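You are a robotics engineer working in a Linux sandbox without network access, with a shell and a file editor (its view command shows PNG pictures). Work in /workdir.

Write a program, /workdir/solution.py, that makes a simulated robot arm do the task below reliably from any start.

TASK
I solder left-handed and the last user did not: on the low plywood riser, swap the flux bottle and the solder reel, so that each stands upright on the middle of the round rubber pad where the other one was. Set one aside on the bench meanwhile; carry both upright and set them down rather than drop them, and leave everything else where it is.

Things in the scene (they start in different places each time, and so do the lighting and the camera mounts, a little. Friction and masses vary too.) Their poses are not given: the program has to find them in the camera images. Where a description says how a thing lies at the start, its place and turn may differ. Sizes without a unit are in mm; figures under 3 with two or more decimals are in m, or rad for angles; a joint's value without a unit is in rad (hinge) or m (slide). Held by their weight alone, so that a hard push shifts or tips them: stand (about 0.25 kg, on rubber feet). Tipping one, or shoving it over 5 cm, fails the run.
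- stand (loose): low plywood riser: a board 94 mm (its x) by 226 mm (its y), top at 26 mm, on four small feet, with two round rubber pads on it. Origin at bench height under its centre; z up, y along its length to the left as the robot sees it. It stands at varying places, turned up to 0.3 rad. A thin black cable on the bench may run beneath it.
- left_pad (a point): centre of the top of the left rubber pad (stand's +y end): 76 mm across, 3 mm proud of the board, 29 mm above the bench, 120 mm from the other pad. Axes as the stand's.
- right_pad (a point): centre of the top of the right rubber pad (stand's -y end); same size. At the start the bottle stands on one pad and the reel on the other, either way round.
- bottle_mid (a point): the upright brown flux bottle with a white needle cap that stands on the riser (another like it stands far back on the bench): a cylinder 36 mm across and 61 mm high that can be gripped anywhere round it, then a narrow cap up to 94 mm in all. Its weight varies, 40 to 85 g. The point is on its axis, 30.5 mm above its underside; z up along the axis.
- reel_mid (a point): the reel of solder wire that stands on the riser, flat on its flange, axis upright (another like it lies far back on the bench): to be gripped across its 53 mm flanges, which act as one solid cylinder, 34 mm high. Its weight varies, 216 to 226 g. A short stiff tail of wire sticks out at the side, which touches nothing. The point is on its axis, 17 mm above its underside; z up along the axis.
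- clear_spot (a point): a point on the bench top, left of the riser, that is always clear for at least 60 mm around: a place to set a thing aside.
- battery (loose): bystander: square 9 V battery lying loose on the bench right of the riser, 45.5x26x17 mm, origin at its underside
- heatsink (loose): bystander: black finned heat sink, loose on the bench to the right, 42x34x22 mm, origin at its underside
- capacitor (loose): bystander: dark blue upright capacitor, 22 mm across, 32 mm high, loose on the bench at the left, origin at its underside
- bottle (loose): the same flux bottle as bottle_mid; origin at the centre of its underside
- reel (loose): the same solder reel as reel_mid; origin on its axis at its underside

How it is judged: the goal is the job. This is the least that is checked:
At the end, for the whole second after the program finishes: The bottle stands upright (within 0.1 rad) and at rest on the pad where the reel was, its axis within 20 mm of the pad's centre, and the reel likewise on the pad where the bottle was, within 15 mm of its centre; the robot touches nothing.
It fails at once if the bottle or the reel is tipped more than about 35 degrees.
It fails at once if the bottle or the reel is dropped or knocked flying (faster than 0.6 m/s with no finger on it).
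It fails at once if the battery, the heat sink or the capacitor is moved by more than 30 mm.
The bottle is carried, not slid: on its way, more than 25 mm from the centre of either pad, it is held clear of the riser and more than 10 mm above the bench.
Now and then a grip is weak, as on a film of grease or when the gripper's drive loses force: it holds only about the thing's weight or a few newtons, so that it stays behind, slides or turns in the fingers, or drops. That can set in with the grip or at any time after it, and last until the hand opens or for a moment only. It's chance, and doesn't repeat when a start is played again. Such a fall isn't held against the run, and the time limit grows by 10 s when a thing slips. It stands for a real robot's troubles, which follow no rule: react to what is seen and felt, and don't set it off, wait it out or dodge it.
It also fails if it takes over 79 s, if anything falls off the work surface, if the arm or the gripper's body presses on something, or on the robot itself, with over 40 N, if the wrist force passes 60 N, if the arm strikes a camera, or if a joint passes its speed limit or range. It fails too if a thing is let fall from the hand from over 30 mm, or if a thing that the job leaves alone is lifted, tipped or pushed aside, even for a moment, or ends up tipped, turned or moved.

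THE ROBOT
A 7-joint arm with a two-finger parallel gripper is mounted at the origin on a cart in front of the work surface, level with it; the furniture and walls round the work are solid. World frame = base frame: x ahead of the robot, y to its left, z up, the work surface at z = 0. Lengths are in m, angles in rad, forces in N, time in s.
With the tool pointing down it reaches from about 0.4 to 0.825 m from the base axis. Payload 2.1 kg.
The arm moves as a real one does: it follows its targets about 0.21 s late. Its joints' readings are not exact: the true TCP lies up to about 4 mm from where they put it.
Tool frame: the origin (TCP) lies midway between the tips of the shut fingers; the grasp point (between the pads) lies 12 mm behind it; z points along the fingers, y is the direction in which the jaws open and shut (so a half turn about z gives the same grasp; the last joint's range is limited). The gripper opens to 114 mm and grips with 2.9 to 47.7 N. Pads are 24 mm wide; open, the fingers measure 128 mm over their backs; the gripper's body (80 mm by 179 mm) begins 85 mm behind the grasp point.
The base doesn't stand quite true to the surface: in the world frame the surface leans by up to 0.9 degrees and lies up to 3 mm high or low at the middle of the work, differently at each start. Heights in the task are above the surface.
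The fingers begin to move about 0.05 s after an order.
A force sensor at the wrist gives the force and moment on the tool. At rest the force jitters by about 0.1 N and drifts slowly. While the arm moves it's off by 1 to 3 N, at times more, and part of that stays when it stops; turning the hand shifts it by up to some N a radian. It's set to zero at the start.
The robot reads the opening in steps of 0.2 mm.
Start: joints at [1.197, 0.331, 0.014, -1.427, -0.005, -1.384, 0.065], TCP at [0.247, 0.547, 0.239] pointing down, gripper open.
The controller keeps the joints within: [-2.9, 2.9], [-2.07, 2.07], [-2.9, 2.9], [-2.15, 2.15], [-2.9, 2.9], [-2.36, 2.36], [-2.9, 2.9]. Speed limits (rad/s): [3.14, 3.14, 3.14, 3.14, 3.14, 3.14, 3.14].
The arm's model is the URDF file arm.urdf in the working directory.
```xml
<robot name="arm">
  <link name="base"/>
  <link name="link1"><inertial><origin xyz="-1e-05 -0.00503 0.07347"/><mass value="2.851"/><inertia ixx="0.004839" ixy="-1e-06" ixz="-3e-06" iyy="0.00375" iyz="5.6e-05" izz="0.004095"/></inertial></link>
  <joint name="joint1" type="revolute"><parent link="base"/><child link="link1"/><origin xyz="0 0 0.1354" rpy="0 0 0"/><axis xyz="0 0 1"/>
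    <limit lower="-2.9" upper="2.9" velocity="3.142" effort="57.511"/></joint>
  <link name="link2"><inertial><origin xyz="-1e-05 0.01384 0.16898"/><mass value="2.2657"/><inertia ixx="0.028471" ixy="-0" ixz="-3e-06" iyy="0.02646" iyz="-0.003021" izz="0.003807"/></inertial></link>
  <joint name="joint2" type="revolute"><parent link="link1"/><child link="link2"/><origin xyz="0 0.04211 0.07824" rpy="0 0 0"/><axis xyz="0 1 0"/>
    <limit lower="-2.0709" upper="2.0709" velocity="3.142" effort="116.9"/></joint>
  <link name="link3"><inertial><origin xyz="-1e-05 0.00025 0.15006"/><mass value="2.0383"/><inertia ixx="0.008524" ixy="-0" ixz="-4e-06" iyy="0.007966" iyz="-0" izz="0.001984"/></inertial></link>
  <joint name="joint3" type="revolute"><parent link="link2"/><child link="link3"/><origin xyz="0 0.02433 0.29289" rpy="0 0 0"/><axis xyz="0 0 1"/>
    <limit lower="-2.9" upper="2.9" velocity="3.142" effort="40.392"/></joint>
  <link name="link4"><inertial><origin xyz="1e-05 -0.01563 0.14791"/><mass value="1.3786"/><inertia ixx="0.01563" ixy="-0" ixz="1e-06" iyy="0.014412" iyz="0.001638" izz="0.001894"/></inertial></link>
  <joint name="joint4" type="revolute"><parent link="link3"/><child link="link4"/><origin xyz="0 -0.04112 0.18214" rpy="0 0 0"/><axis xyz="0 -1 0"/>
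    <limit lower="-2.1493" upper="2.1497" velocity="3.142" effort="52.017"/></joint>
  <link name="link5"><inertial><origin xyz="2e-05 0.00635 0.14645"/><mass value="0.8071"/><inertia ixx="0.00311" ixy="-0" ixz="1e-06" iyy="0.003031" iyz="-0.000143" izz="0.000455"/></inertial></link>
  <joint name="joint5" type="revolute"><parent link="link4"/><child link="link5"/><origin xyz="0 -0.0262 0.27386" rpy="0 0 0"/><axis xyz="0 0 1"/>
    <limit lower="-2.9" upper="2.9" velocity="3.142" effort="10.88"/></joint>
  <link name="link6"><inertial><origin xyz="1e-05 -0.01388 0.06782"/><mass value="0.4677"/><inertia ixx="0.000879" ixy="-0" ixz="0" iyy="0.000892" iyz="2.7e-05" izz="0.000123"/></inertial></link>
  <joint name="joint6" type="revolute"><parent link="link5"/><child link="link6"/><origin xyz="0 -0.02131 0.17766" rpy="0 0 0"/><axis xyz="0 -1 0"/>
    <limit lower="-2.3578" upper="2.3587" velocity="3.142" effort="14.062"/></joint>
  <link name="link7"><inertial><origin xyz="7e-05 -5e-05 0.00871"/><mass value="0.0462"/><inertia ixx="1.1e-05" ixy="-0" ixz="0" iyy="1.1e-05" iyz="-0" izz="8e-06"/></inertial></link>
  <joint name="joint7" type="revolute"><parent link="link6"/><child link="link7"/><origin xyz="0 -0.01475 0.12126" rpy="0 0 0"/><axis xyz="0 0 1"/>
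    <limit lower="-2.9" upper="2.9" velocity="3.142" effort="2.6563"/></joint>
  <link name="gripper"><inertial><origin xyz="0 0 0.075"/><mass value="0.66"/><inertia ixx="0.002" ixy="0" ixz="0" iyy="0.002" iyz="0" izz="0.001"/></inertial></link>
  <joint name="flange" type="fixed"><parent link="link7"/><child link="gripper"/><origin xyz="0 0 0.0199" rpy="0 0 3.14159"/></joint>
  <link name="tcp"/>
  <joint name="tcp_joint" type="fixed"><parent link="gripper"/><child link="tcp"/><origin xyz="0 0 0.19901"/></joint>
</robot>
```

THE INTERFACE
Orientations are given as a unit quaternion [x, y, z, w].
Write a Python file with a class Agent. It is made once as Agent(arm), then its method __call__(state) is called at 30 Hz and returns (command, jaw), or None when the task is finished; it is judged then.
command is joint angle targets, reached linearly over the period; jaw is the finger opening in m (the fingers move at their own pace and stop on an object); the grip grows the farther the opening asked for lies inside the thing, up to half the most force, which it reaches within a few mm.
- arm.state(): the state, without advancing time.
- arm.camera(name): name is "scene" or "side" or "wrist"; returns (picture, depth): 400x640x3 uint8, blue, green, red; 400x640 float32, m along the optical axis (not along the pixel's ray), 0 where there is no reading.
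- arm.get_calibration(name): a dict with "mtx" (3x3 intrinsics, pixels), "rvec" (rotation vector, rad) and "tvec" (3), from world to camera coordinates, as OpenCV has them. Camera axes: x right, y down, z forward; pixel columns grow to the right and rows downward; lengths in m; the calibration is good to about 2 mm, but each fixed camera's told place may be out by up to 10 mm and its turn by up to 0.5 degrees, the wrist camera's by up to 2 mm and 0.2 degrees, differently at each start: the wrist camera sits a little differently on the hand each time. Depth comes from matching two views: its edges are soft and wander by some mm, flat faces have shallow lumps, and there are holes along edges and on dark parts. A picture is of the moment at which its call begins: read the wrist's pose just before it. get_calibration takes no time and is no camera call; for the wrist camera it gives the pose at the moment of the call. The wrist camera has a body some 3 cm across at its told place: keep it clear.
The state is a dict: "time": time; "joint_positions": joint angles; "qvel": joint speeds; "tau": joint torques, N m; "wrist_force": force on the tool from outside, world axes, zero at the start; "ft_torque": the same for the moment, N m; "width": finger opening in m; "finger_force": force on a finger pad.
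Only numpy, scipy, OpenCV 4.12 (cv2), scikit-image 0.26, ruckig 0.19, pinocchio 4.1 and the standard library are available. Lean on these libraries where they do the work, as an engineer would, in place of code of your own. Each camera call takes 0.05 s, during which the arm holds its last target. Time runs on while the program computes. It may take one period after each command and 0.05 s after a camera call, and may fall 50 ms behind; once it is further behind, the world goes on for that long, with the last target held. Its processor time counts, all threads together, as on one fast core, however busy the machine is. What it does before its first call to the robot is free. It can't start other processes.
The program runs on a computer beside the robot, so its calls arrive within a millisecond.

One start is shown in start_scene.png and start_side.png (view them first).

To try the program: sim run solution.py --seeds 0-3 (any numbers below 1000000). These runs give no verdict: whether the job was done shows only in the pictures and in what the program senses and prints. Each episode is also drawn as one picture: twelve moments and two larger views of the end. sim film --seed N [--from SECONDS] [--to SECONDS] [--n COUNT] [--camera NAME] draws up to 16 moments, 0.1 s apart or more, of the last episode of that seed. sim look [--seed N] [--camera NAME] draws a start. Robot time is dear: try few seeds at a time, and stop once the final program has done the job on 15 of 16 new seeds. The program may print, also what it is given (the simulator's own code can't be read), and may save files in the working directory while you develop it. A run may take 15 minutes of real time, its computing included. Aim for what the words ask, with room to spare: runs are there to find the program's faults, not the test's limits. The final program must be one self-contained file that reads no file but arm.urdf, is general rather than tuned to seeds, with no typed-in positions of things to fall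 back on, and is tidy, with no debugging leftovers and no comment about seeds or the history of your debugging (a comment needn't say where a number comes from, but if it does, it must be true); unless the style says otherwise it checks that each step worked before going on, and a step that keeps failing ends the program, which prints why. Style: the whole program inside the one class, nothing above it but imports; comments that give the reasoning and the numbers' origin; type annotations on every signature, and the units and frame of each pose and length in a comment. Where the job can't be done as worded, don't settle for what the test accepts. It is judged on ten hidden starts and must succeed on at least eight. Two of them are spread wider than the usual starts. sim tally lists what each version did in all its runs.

View /workdir/start_scene.png

View /workdir/start_side.png

```bash
cd /workdir; ls -la; sim --help; sim run --help; sim look --help; sim film --help; nproc; python -V
```

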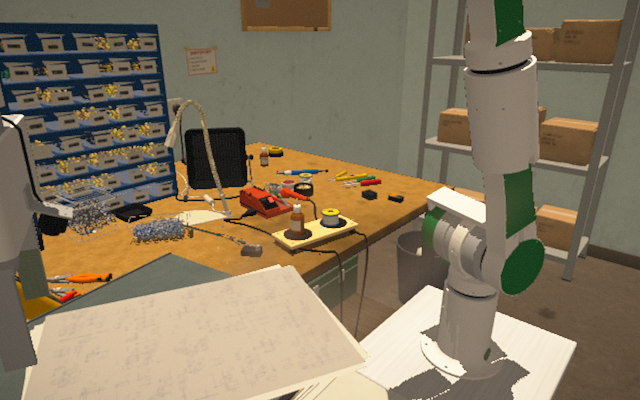

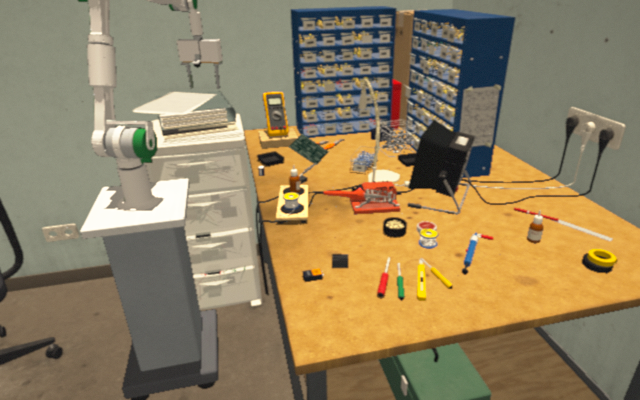

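```text
total 788
drwxr-xr-x  3 agent agent   4096 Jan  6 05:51 .
drwxr-xr-x 23 root  root    4096 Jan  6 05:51 ..
-rw-r--r--  1 agent agent   3466 Jan  1  1970 arm.urdf
drwxr-xr-x  2 agent agent   4096 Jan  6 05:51 pics
-rw-r--r--  1 agent agent 411946 Jan  1  1970 start_scene.png
-rw-r--r--  1 agent agent 375639 Jan  1  1970 start_side.png
usage: sim [-h] {run,look,film,tally} ...

positional arguments:
  {run,look,film,tally}

options:
  -h, --help            show this help message and exit
usage: sim run [-h] [--seeds SEEDS] [--film] program

positional arguments:
  program

options:
  -h, --help     show this help message and exit
  --seeds SEEDS
  --film
usage: sim look [-h] [--seed SEED] [--camera CAMERA]

options:
  -h, --help       show this help message and exit
  --seed SEED
  --camera CAMERA
usage: sim film [-h] [--seed SEED] [--from START] [--to STOP] [--n N]
                [--camera CAMERA]

options:
  -h, --help       show this help message and exit
  --seed SEED
  --from START
  --to STOP
  --n N
  --camera CAMERA
4
Python 3.13.15
```

```bash
cd /workdir; mkdir -p dev data; cat > dev/cap0.py <<'E'
import numpy as np, pickle, time
class Agent:
    def __init__(s, arm):
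        s.arm=arm
    def __call__(s, st):
        d={'st':st}
        for n in ['scene','side','wrist']:
            c=s.arm.get_calibration(n); im,dp=s.arm.camera(n); d[n]=(c,im,dp)
            print(n,c)
        print(st)
        pickle.dump(d,open('/workdir/data/s_%d.pkl'%(time.time()*1000),'wb'))
        return None
E
sim run dev/cap0.py --seeds 0-5; ls data pics; python -c "import matplotlib; print('mpl')"
```

```text
seed 0: ran (1.45 s)
  peaks (forces smoothed over 0.04 s; joint_speed as a share of its limit): {'wrist_N': 0.02, 'joint_speed': 0.0}
  printed:
    scene {'mtx': array([[438.72128084,   0.        , 318.99693943],
           [  0.        , 438.72128084, 203.88266941],
           [  0.        ,   0.        ,   1.        ]]), 'rvec': array([ 0.77490828, -2.15819533,  1.46487601]), 'tvec': array([0.2310564 , 0.25265619, 0.74905946])}
    side {'mtx': array([[438.52181491,   0.        , 325.07451339],
           [  0.        , 438.52181491, 196.60171291],
           [  0.        ,   0.        ,   1.        ]]), 'rvec': array([ 2.01359339, -0.2604101 ,  0.12486981]), 'tvec': array([-0.60294842,  0.02075487,  1.46012812])}
    wrist {'mtx': array([[307.57171286,   0.        , 322.01246886],
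           [  0.        , 307.57171286, 199.42775807],
           [  0.        ,   0.        ,   1.        ]]), 'rvec': array([-2.83014273,  0.60878581,  0.08465735]), 'tvec': array([-0.01590423,  0.54780451,  0.56952564])}
    {'time': 0.0, 'joint_positions': array([ 1.19748384e+00,  3.30602482e-01,  1.73665230e-02, -1.43148523e+00,
           -2.30392226e-05, -1.38031688e+00,  6.57571938e-02]), 'qvel': array([-0.00154607, -0.00160268, -0.0030655 , -0.00038215,  0.00098579,
            0.00400992,  0.00011031]), 'tau': array([-6.56601539e-02, -2.40992125e+01, -8.73269902e-01,  1.00600488e+01,
           -4.31022074e-01, -1.71062835e-02,  1.13120993e-02]), 'wrist_force': array([0., 0., 0.]), 'ft_torque': array([-0.00355897, -0.00230207, -0.00535326]), 'finger_force': 0.0, 'width': 0.113471}
seed 1: ran (1.45 s)
  peaks (forces smoothed over 0.04 s; joint_speed as a share of its limit): {'wrist_N': 0.31, 'joint_speed': 0.01}
  printed:
    scene {'mtx': array([[438.72128084,   0.        , 318.99693943],
           [  0.        , 438.72128084, 203.88266941],
           [  0.        ,   0.        ,   1.        ]]), 'rvec': array([ 0.84062324, -2.14055788,  1.46946422]), 'tvec': array([0.2695007 , 0.25842571, 0.74532189])}
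    side {'mtx': array([[438.52181491,   0.        , 325.07451339],
           [  0.        , 438.52181491, 196.60171291],
           [  0.        ,   0.        ,   1.        ]]), 'rvec': array([ 2.06220285, -0.24871449,  0.11443007]), 'tvec': array([-0.60857966, -0.01582246,  1.46876942])}
    wrist {'mtx': array([[307.57171286,   0.        , 322.01246886],
           [  0.        , 307.57171286, 199.42775807],
           [  0.        ,   0.        ,   1.        ]]), 'rvec': array([-2.83305905,  0.60873392,  0.07798539]), 'tvec': array([-0.01791556,  0.5502149 ,  0.57002077])}
    {'time': 0.0, 'joint_positions': array([ 1.19841723,  0.33060408,  0.01730118, -1.42729902, -0.00459939,
           -1.38119616,  0.0668658 ]), 'qvel': array([-0.00769382, -0.00039355,  0.00448468,  0.00370314,  0.00804813,
           -0.00036933,  0.0074133 ]), 'tau': array([-2.39307615e-01, -2.37539243e+01, -1.05045818e+00,  1.25629417e+01,
           -5.60726050e-01,  1.52434993e-02,  2.47775939e-02]), 'wrist_force': array([0., 0., 0.]), 'ft_torque': array([ 0.00528265, -0.01208645,  0.0035759 ]), 'finger_force': 0.0, 'width': 0.113471}
seed 2: ran (1.45 s)
  peaks (forces smoothed over 0.04 s; joint_speed as a share of its limit): {'wrist_N': 0.05, 'joint_speed': 0.0}
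  printed:
    scene {'mtx': array([[438.72128084,   0.        , 318.99693943],
           [  0.        , 438.72128084, 203.88266941],
           [  0.        ,   0.        ,   1.        ]]), 'rvec': array([ 0.82157913, -2.14924097,  1.46178211]), 'tvec': array([0.23148627, 0.25315137, 0.75315717])}
    side {'mtx': array([[438.52181491,   0.        , 325.07451339],
           [  0.        , 438.52181491, 196.60171291],
           [  0.        ,   0.        ,   1.        ]]), 'rvec': array([ 2.00764818, -0.23974961,  0.13126572]), 'tvec': array([-0.61722999,  0.03776051,  1.46376927])}
    wrist {'mtx': array([[307.57171286,   0.        , 322.01246886],
           [  0.        , 307.57171286, 199.42775807],
           [  0.        ,   0.        ,   1.        ]]), 'rvec': array([-2.82947421,  0.60962945,  0.07823911]), 'tvec': array([-0.01858219,  0.54799629,  0.56956553])}
    {'time': 0.0, 'joint_positions': array([ 1.19733627,  0.33060721,  0.01734241, -1.43151114, -0.00458147,
           -1.38029009,  0.06645052]), 'qvel': array([ 0.00229826,  0.0008785 ,  0.00231362, -0.00172221,  0.00191922,
            0.00118778,  0.00053923]), 'tau': array([-4.99885695e-04, -2.41799960e+01, -8.66747407e-01,  1.00695522e+01,
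           -5.75854846e-01, -2.13483249e-02, -1.89935487e-03]), 'wrist_force': array([0., 0., 0.]), 'ft_torque': array([ 0.00133042,  0.00694087, -0.00378026]), 'finger_force': 0.0, 'width': 0.113471}
seed 3: ran (1.45 s)
  peaks (forces smoothed over 0.04 s; joint_speed as a share of its limit): {'wrist_N': 0.27, 'joint_speed': 0.01}
  printed:
    scene {'mtx': array([[438.72128084,   0.        , 318.99693943],
           [  0.        , 438.72128084, 203.88266941],
           [  0.        ,   0.        ,   1.        ]]), 'rvec': array([ 0.84196272, -2.11830561,  1.49157348]), 'tvec': array([0.24543942, 0.26313329, 0.74837539])}
    side {'mtx': array([[438.52181491,   0.        , 325.07451339],
           [  0.        , 438.52181491, 196.60171291],
           [  0.        ,   0.        ,   1.        ]]), 'rvec': array([ 2.03982383, -0.20592579,  0.18350902]), 'tvec': array([-0.61746935, -0.03374217,  1.45345264])}
    wrist {'mtx': array([[307.57171286,   0.        , 322.01246886],
           [  0.        , 307.57171286, 199.42775807],
           [  0.        ,   0.        ,   1.        ]]), 'rvec': array([-2.83076745,  0.6098488 ,  0.08414849]), 'tvec': array([-0.01709789,  0.54829904,  0.57104307])}
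    {'time': 0.0, 'joint_positions': array([ 1.19579445e+00,  3.30633271e-01,  1.70372468e-02, -1.42729644e+00,
           -2.71095390e-04, -1.38361629e+00,  6.39739232e-02]), 'qvel': array([-0.00854876,  0.00184058, -0.00064124, -0.00106937,  0.00150177,
           -0.00259956, -0.00285784]), 'tau': array([ 4.83081855e-01, -2.42274669e+01, -6.64666900e-01,  1.24846848e+01,
           -3.36452398e-01, -2.67165228e-01,  1.38726390e-02]), 'wrist_force': array([0., 0., 0.]), 'ft_torque': array([-0.00351583, -0.00488764, -0.00747405]), 'finger_force': 0.0, 'width': 0.113471}
seed 4: ran (1.45 s)
  peaks (forces smoothed over 0.04 s; joint_speed as a share of its limit): {'wrist_N': 0.18, 'joint_speed': 0.0}
  printed:
    scene {'mtx': array([[438.72128084,   0.        , 318.99693943],
           [  0.        , 438.72128084, 203.88266941],
           [  0.        ,   0.        ,   1.        ]]), 'rvec': array([ 0.84630294, -2.15853671,  1.47629947]), 'tvec': array([0.25352487, 0.27247585, 0.77022443])}
    side {'mtx': array([[438.52181491,   0.        , 325.07451339],
           [  0.        , 438.52181491, 196.60171291],
           [  0.        ,   0.        ,   1.        ]]), 'rvec': array([ 2.04318524, -0.22927737,  0.15128561]), 'tvec': array([-0.62052319,  0.00421636,  1.46222629])}
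    wrist {'mtx': array([[307.57171286,   0.        , 322.01246886],
           [  0.        , 307.57171286, 199.42775807],
           [  0.        ,   0.        ,   1.        ]]), 'rvec': array([-2.83329826,  0.60847147,  0.08405679]), 'tvec': array([-0.01547599,  0.54984765,  0.57008627])}
    {'time': 0.0, 'joint_positions': array([ 1.19819932e+00,  3.30612596e-01,  1.72978260e-02, -1.42729891e+00,
            2.18849558e-06, -1.38147982e+00,  6.61524726e-02]), 'qvel': array([ 0.00583883, -0.0013378 , -0.00211916,  0.0012611 , -0.0023471 ,
           -0.00043882, -0.00011823]), 'tau': array([-2.12500898e-01, -2.38076509e+01, -1.00080559e+00,  1.25729693e+01,
           -4.38390777e-01,  2.76974210e-02, -4.85733125e-03]), 'wrist_force': array([0., 0., 0.]), 'ft_torque': array([ 0.01388243, -0.00997094,  0.01490814]), 'finger_force': 0.0, 'width': 0.113471}
seed 5: ran (1.45 s)
  peaks (forces smoothed over 0.04 s; joint_speed as a share of its limit): {'wrist_N': 0.12, 'joint_speed': 0.0}
  printed:
    scene {'mtx': array([[438.72128084,   0.        , 318.99693943],
           [  0.        , 438.72128084, 203.88266941],
           [  0.        ,   0.        ,   1.        ]]), 'rvec': array([ 0.81203015, -2.11280852,  1.47943309]), 'tvec': array([0.27191401, 0.27127392, 0.74932007])}
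    side {'mtx': array([[438.52181491,   0.        , 325.07451339],
           [  0.        , 438.52181491, 196.60171291],
           [  0.        ,   0.        ,   1.        ]]), 'rvec': array([ 2.01139122, -0.22279564,  0.109858  ]), 'tvec': array([-0.59049642,  0.01901976,  1.48069366])}
    wrist {'mtx': array([[307.57171286,   0.        , 322.01246886],
           [  0.        , 307.57171286, 199.42775807],
           [  0.        ,   0.        ,   1.        ]]), 'rvec': array([-2.83445644,  0.60857272,  0.08363521]), 'tvec': array([-0.01569649,  0.55067024,  0.56958621])}
    {'time': 0.0, 'joint_positions': array([ 1.19844655e+00,  3.30604365e-01,  1.73709504e-02, -1.42730745e+00,
           -3.90354106e-05, -1.38031386e+00,  6.58588972e-02]), 'qvel': array([ 0.00605409, -0.00286179,  0.0006292 ,  0.00060081, -0.00075547,
           -0.00412804, -0.00182444]), 'tau': array([-9.13365400e-02, -2.42391365e+01, -9.03778247e-01,  1.24859347e+01,
           -4.27614185e-01, -1.94476151e-02,  3.12493205e-02]), 'wrist_force': array([0., 0., 0.]), 'ft_torque': array([-0.00117322,  0.00314035,  0.00503402]), 'finger_force': 0.0, 'width': 0.113471}
6 run
data:
s_1799214743424.pkl
s_1799214743528.pkl
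s_1799214743530.pkl
s_1799214743537.pkl
s_1799214751323.pkl
s_1799214751482.pkl

pics:
Traceback (most recent call last):
  File "<string>", line 1, in <module>
    import matplotlib; print('mpl')
    ^^^^^^^^^^^^^^^^^
ModuleNotFoundError: No module named 'matplotlib'
```

```bash
cd /workdir; cat > dev/v.py <<'E'
import numpy as np, pickle, glob, cv2, pinocchio as pin
np.set_printoptions(precision=4,suppress=True,linewidth=160)
def cloud(c,dp):
    K=c['mtx'];R=cv2.Rodrigues(np.array(c['rvec']))[0];t=np.array(c['tvec'])
    v,u=np.mgrid[:400,:640]
    P=np.stack([(u-K[0,2])/K[0,0]*dp,(v-K[1,2])/K[1,1]*dp,dp],-1)
    return (P-t)@R
def top(views,x0=0.0,x1=1.0,y0=-.6,y1=.8,res=.002,zlo=-.02,zhi=.2,zmax=.6):
    H=int((x1-x0)/res);W=int((y1-y0)/res)
    img=np.zeros((H,W,3),np.uint8);Z=np.full((H,W),-1.)
    P=np.concatenate([cloud(c,dp)[dp>0] for c,im,dp in views]);C=np.concatenate([im[dp>0] for c,im,dp in views])
    o=np.argsort(P[:,2]);P=P[o];C=C[o]
    r=((x1-P[:,0])/res).astype(int);cc=((y1-P[:,1])/res).astype(int)
    m=(r>=0)&(r<H)&(cc>=0)&(cc<W)&(P[:,2]>-.05)&(P[:,2]<zmax)
    img[r[m],cc[m]]=C[m];Z[r[m],cc[m]]=P[m,2]
    zz=cv2.applyColorMap((np.clip((Z-zlo)/(zhi-zlo),0,1)*255).astype(np.uint8),cv2.COLORMAP_TURBO);zz[Z==-1]=0
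    return img,zz
if __name__=='__main__':
    fs=sorted(glob.glob('data/s_*'))
    ds=[pickle.load(open(f,'rb')) for f in fs]
    m=pin.buildModelFromUrdf('arm.urdf');da=m.createData()
    for d in ds:
        pin.framesForwardKinematics(m,da,d['st']['joint_positions']);T=da.oMf[m.getFrameId('tcp')].homogeneous
        for n in ['scene','side','wrist']:
            c=d[n][0];R=cv2.Rodrigues(c['rvec'])[0];C=np.eye(4);C[:3,:3]=R.T;C[:3,3]=-R.T@c['tvec']
            print(n,C[:3,3])
    print(T);print(np.linalg.inv(T)@C)
    a,b=top([ds[0]['scene'],ds[0]['side'],ds[0]['wrist']],zhi=.35);cv2.imwrite('pics/t.png',np.vstack([a,b]))
    cv2.imwrite('pics/a.png',np.vstack([np.hstack([cv2.resize(d['scene'][1][140:300,180:436],None,fx=2,fy=2),cv2.resize(d['side'][1][140:300,200:456],None,fx=2,fy=2)]) for d in ds]))
    cv2.imwrite('pics/w.png',ds[0]['wrist'][1])
E
python dev/v.py
```

View /workdir/pics/t.png

View /workdir/pics/a.png

View /workdir/pics/w.png

```text
scene [-0.2409  0.6038  0.5121]
side [ 0.3144 -1.4107  0.6604]
wrist [0.2943 0.6052 0.4149]
scene [-0.2335  0.6019  0.5113]
side [ 0.2924 -1.4112  0.6473]
wrist [0.2934 0.6055 0.4147]
scene [-0.2095  0.6262  0.5089]
side [ 0.3184 -1.4006  0.6818]
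wrist [0.2936 0.6065 0.417 ]
scene [-0.2362  0.6195  0.4999]
side [ 0.2819 -1.4073  0.6595]
wrist [0.295  0.6053 0.4166]
scene [-0.2247  0.6299  0.5117]
side [ 0.3189 -1.4202  0.6502]
wrist [0.2933 0.6067 0.4169]
scene [-0.218   0.6327  0.5329]
side [ 0.3048 -1.3995  0.6868]
wrist [0.2931 0.6066 0.4168]
[[ 0.4099  0.9121 -0.0045  0.2439]
 [ 0.9121 -0.4099  0.0041  0.5491]
 [ 0.0019 -0.0058 -1.      0.2382]
 [ 0.      0.      0.      1.    ]]
[[-0.0014 -0.9686 -0.2485  0.073 ]
 [ 1.     -0.0014 -0.      0.0203]
 [-0.0003 -0.2485  0.9686 -0.1785]
 [ 0.      0.      0.      1.    ]]
```

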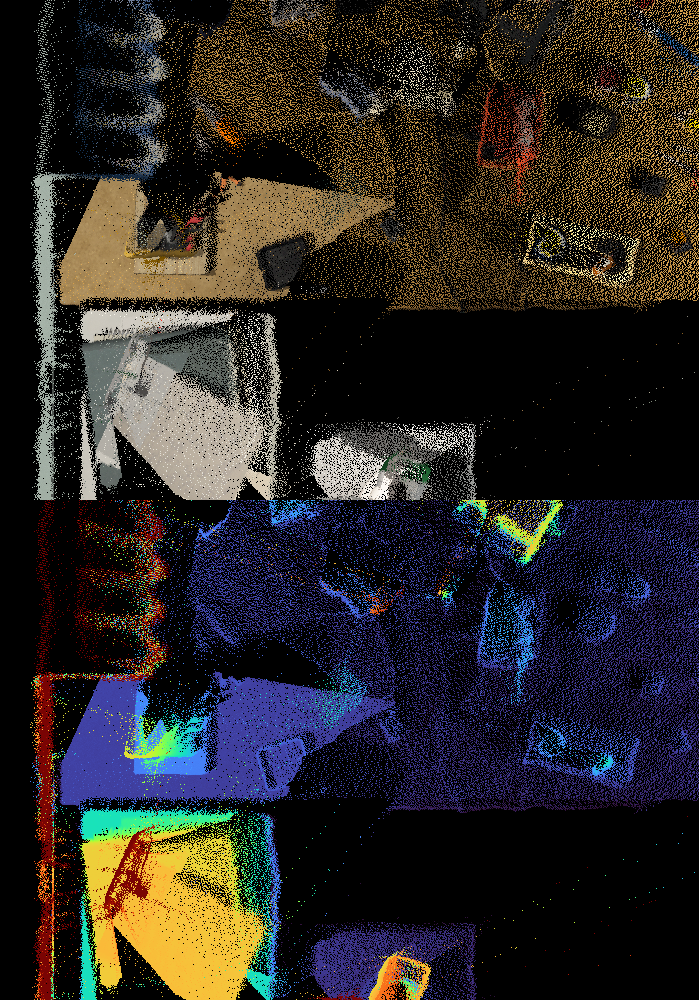

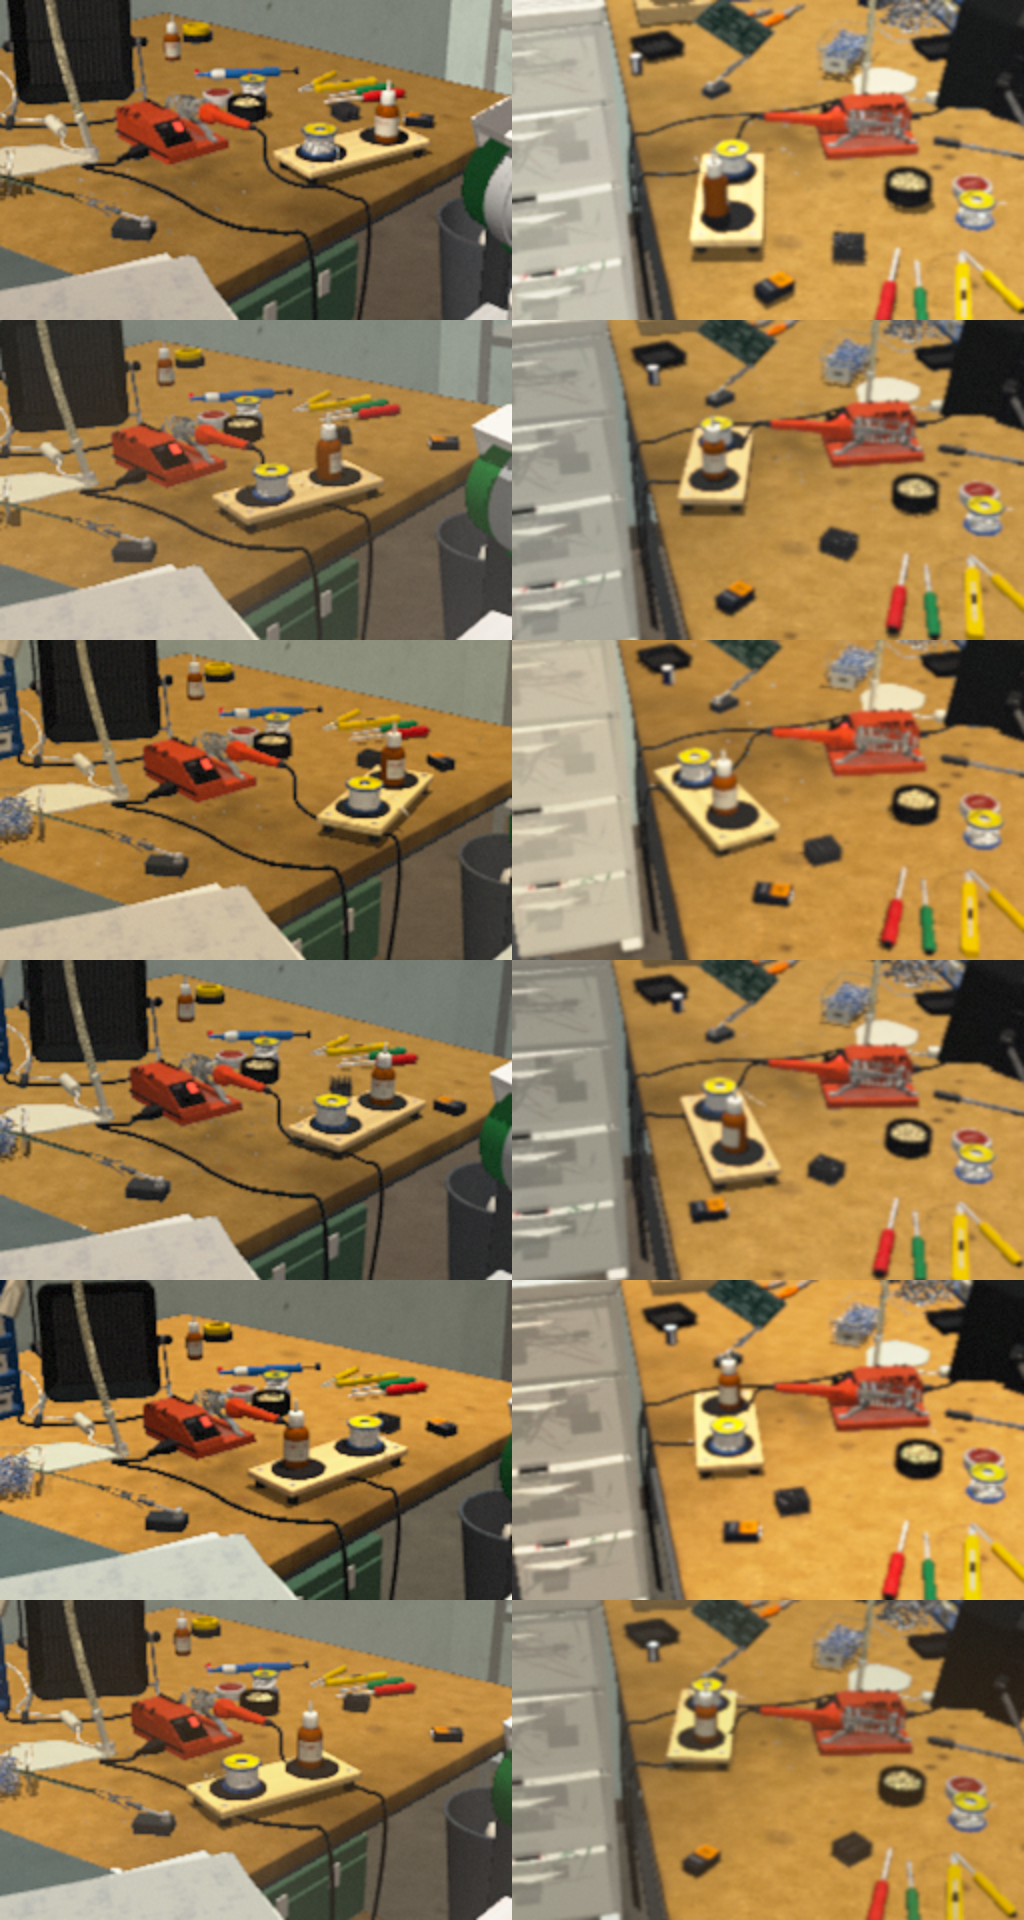

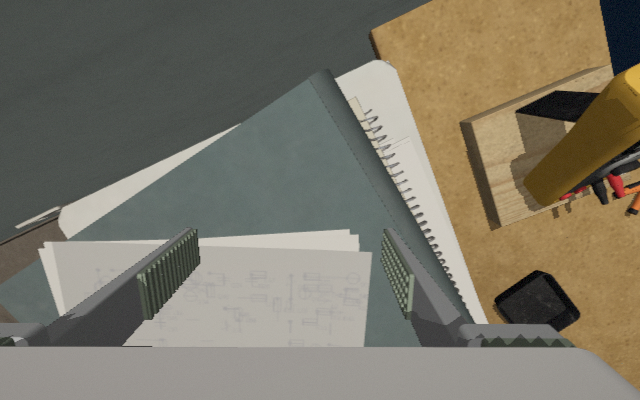

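```bash
cd /workdir; cat > dev/h.py <<'E'
import sys; sys.path.insert(0,'dev')
from v import *
ds=[pickle.load(open(f,'rb')) for f in sorted(glob.glob('data/s_*'))]
d=ds[0]
P=np.concatenate([cloud(d[n][0],d[n][2])[d[n][2]>0] for n in ['side','wrist']])
print('     ',' '.join('%4d'%(y*100) for y in np.arange(.75,-.7,-.05)))
for x in np.arange(.9,.1,-.05):
    row=[]
    for y in np.arange(.75,-.7,-.05):
        m=(abs(P[:,0]-x)<.025)&(abs(P[:,1]-y)<.025)&(P[:,2]>-.05)
        row.append('%4d'%(np.sort(P[m,2])[-3]*1000) if m.sum()>3 else '   .')
    print('%.2f '%x,' '.join(row))
E
python dev/h.py
cat > dev/cap1.py <<'E'
import numpy as np, pickle, time, pinocchio as pin
class Agent:
    def __init__(s, arm):
        s.arm=arm; s.m=pin.buildModelFromUrdf('arm.urdf'); s.d=s.m.createData(); s.f=s.m.getFrameId('tcp'); s.g=s.run(); s.log=[]
    def fk(s,q):
        pin.framesForwardKinematics(s.m,s.d,q); return s.d.oMf[s.f].copy()
    def ik(s,p,yaw,q):
        R=pin.rpy.rpyToMatrix(np.pi,0,yaw); q=q.copy()
        for i in range(60):
            T=s.fk(q); e=np.r_[p-T.translation,pin.log3(R@T.rotation.T)]
            J=pin.computeFrameJacobian(s.m,s.d,q,s.f,pin.LOCAL_WORLD_ALIGNED); J[:,2]=0
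            q+=.5*np.linalg.lstsq(J,e,rcond=1e-3)[0]
        return q
    def go(s,q1,T):
        q0=s.q.copy(); n=int(T*30)
        for i in range(1,n+1):
            u=i/n; s.q=q0+(q1-q0)*(10*u**3-15*u**4+6*u**5); yield
    def snap(s):
        for i in range(20): yield
        st=s.arm.state(); c=s.arm.get_calibration('wrist'); im,dp=s.arm.camera('wrist'); s.D['views'].append((c,im,dp)); s.D['q'].append(st['joint_positions'])
    def run(s):
        s.q=s.st['joint_positions'].copy(); s.D={'views':[],'q':[]}
        for n in ['scene','side']:
            c=s.arm.get_calibration(n); s.D[n]=(c,*s.arm.camera(n))
        yield from s.go(s.ik(np.array([.22,.48,.36]),1.15,s.q),1.2)
        yield from s.go(s.ik(np.array([.47,-.2,.30]),0,s.ik(np.array([.45,.2,.3]),0.5,s.q)),2.5)
        yield from s.snap()
        for p in [(.47,-.25,.2),(.47,-.3,.15),(.47,-.05,.15)]:
            yield from s.go(s.ik(np.array(p),0,s.q),1.3); yield from s.snap()
        s.D['log']=s.log
        pickle.dump(s.D,open('/workdir/data/w_%d.pkl'%(time.time()*1000),'wb'))
    def __call__(s, st):
        s.st=st
        try: next(s.g)
        except StopIteration: return None
        s.log.append((st,s.q.copy()))
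        return s.q,.114
E
```

```text
        75   70   64   59   54   49   44   39   34   29   24   19   14    9    4    0   -5  -10  -15  -20  -25  -30  -35  -40  -45  -50  -55  -60  -65
0.90     .  599  559  550  489  504  422  272  272  272  246  220  219   21   13   18   13   21   33  224  234  209    9   13    6    5   18   18    1
0.85     .  600  561  559  556  516  507   15   17  225  299  297  321  294  253   51   18   13   25   42  101    9   16   23   32   32    5   14    7
0.80     .  601  561  558  483  506  497   20   16   21   25   26  257  322  338   29   66   38   55   62   59   15   21   25   32   33    6    9    8
0.75     .  602  559  558  555  507  498   20   23   23   17   16   22   24   13   14   19   29   62   69   72   18   24   28   24    3    8    9    9
0.70   602  603  545  558  555  525  492   22   27   29   21   25   14   11   13   10   12   26   49   66   74   12    6   16    3    3    4   10   13
0.65   599  604  558  559  557  544   47   59   16   15    5    3  101   92   61    9    6   16   17   62   68    6    6    4    3   18   11   16   16
0.60   479  605  202  193   90   80   64   71   62   80   93  113  116  101   68    6    8   14   36   64   68    5    6    3    1   17    1    0   10
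0.55   488  606  205  213  217  203  152   90   45   45   67   91  110  100   20   18    8   14   26   29   46   62   55   25   24    3   15    0    0
0.50   435  607  133    7  213  209  155   88   17   21   23   36   26    7    5    5    6    6    0   13   48   62   83   99   62   18   16   12    0
0.45   422  608   20   19   42   49   50   47   12   21   57   25   19   11    9    5    5    9    6    3    3   26   45   99   31   -1    0    0   -3
0.40   493  609   91  101  101   99   99  217  153   93   63   26   29    6    3    1    4   10    6    3    0    0    0   -1   -3   -3   -4   -2   -2
0.35   597  610  439  153  386  357  258  213  210  137  103    .    .    .    .    .    .    .    .    .    .    .    .    .    .    .    .    .    .
0.30     .  611  442  260  445  443  254  220  219  154  108    .    .    .    .    .    .    .    .    .    .    .    .    .    .    .    .    .    .
0.25   286  611  601  611  604  533  244  227  225  197  101    .    .    .    .    .    .    .    .    .    .    .    .    .    .    .    .    .    .
0.20     .  543  540  561  617  618  619  603  229  223  103    .    .    .    .    .    .    .    .    .    .    .    .    .    .    .    .    .    .
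0.15   538  572  577  576  584  586  596  620  622  624  113   -4    3    5    6    2    0   -2   -1    .    .    .    .    .    .    .    .    .    .
```

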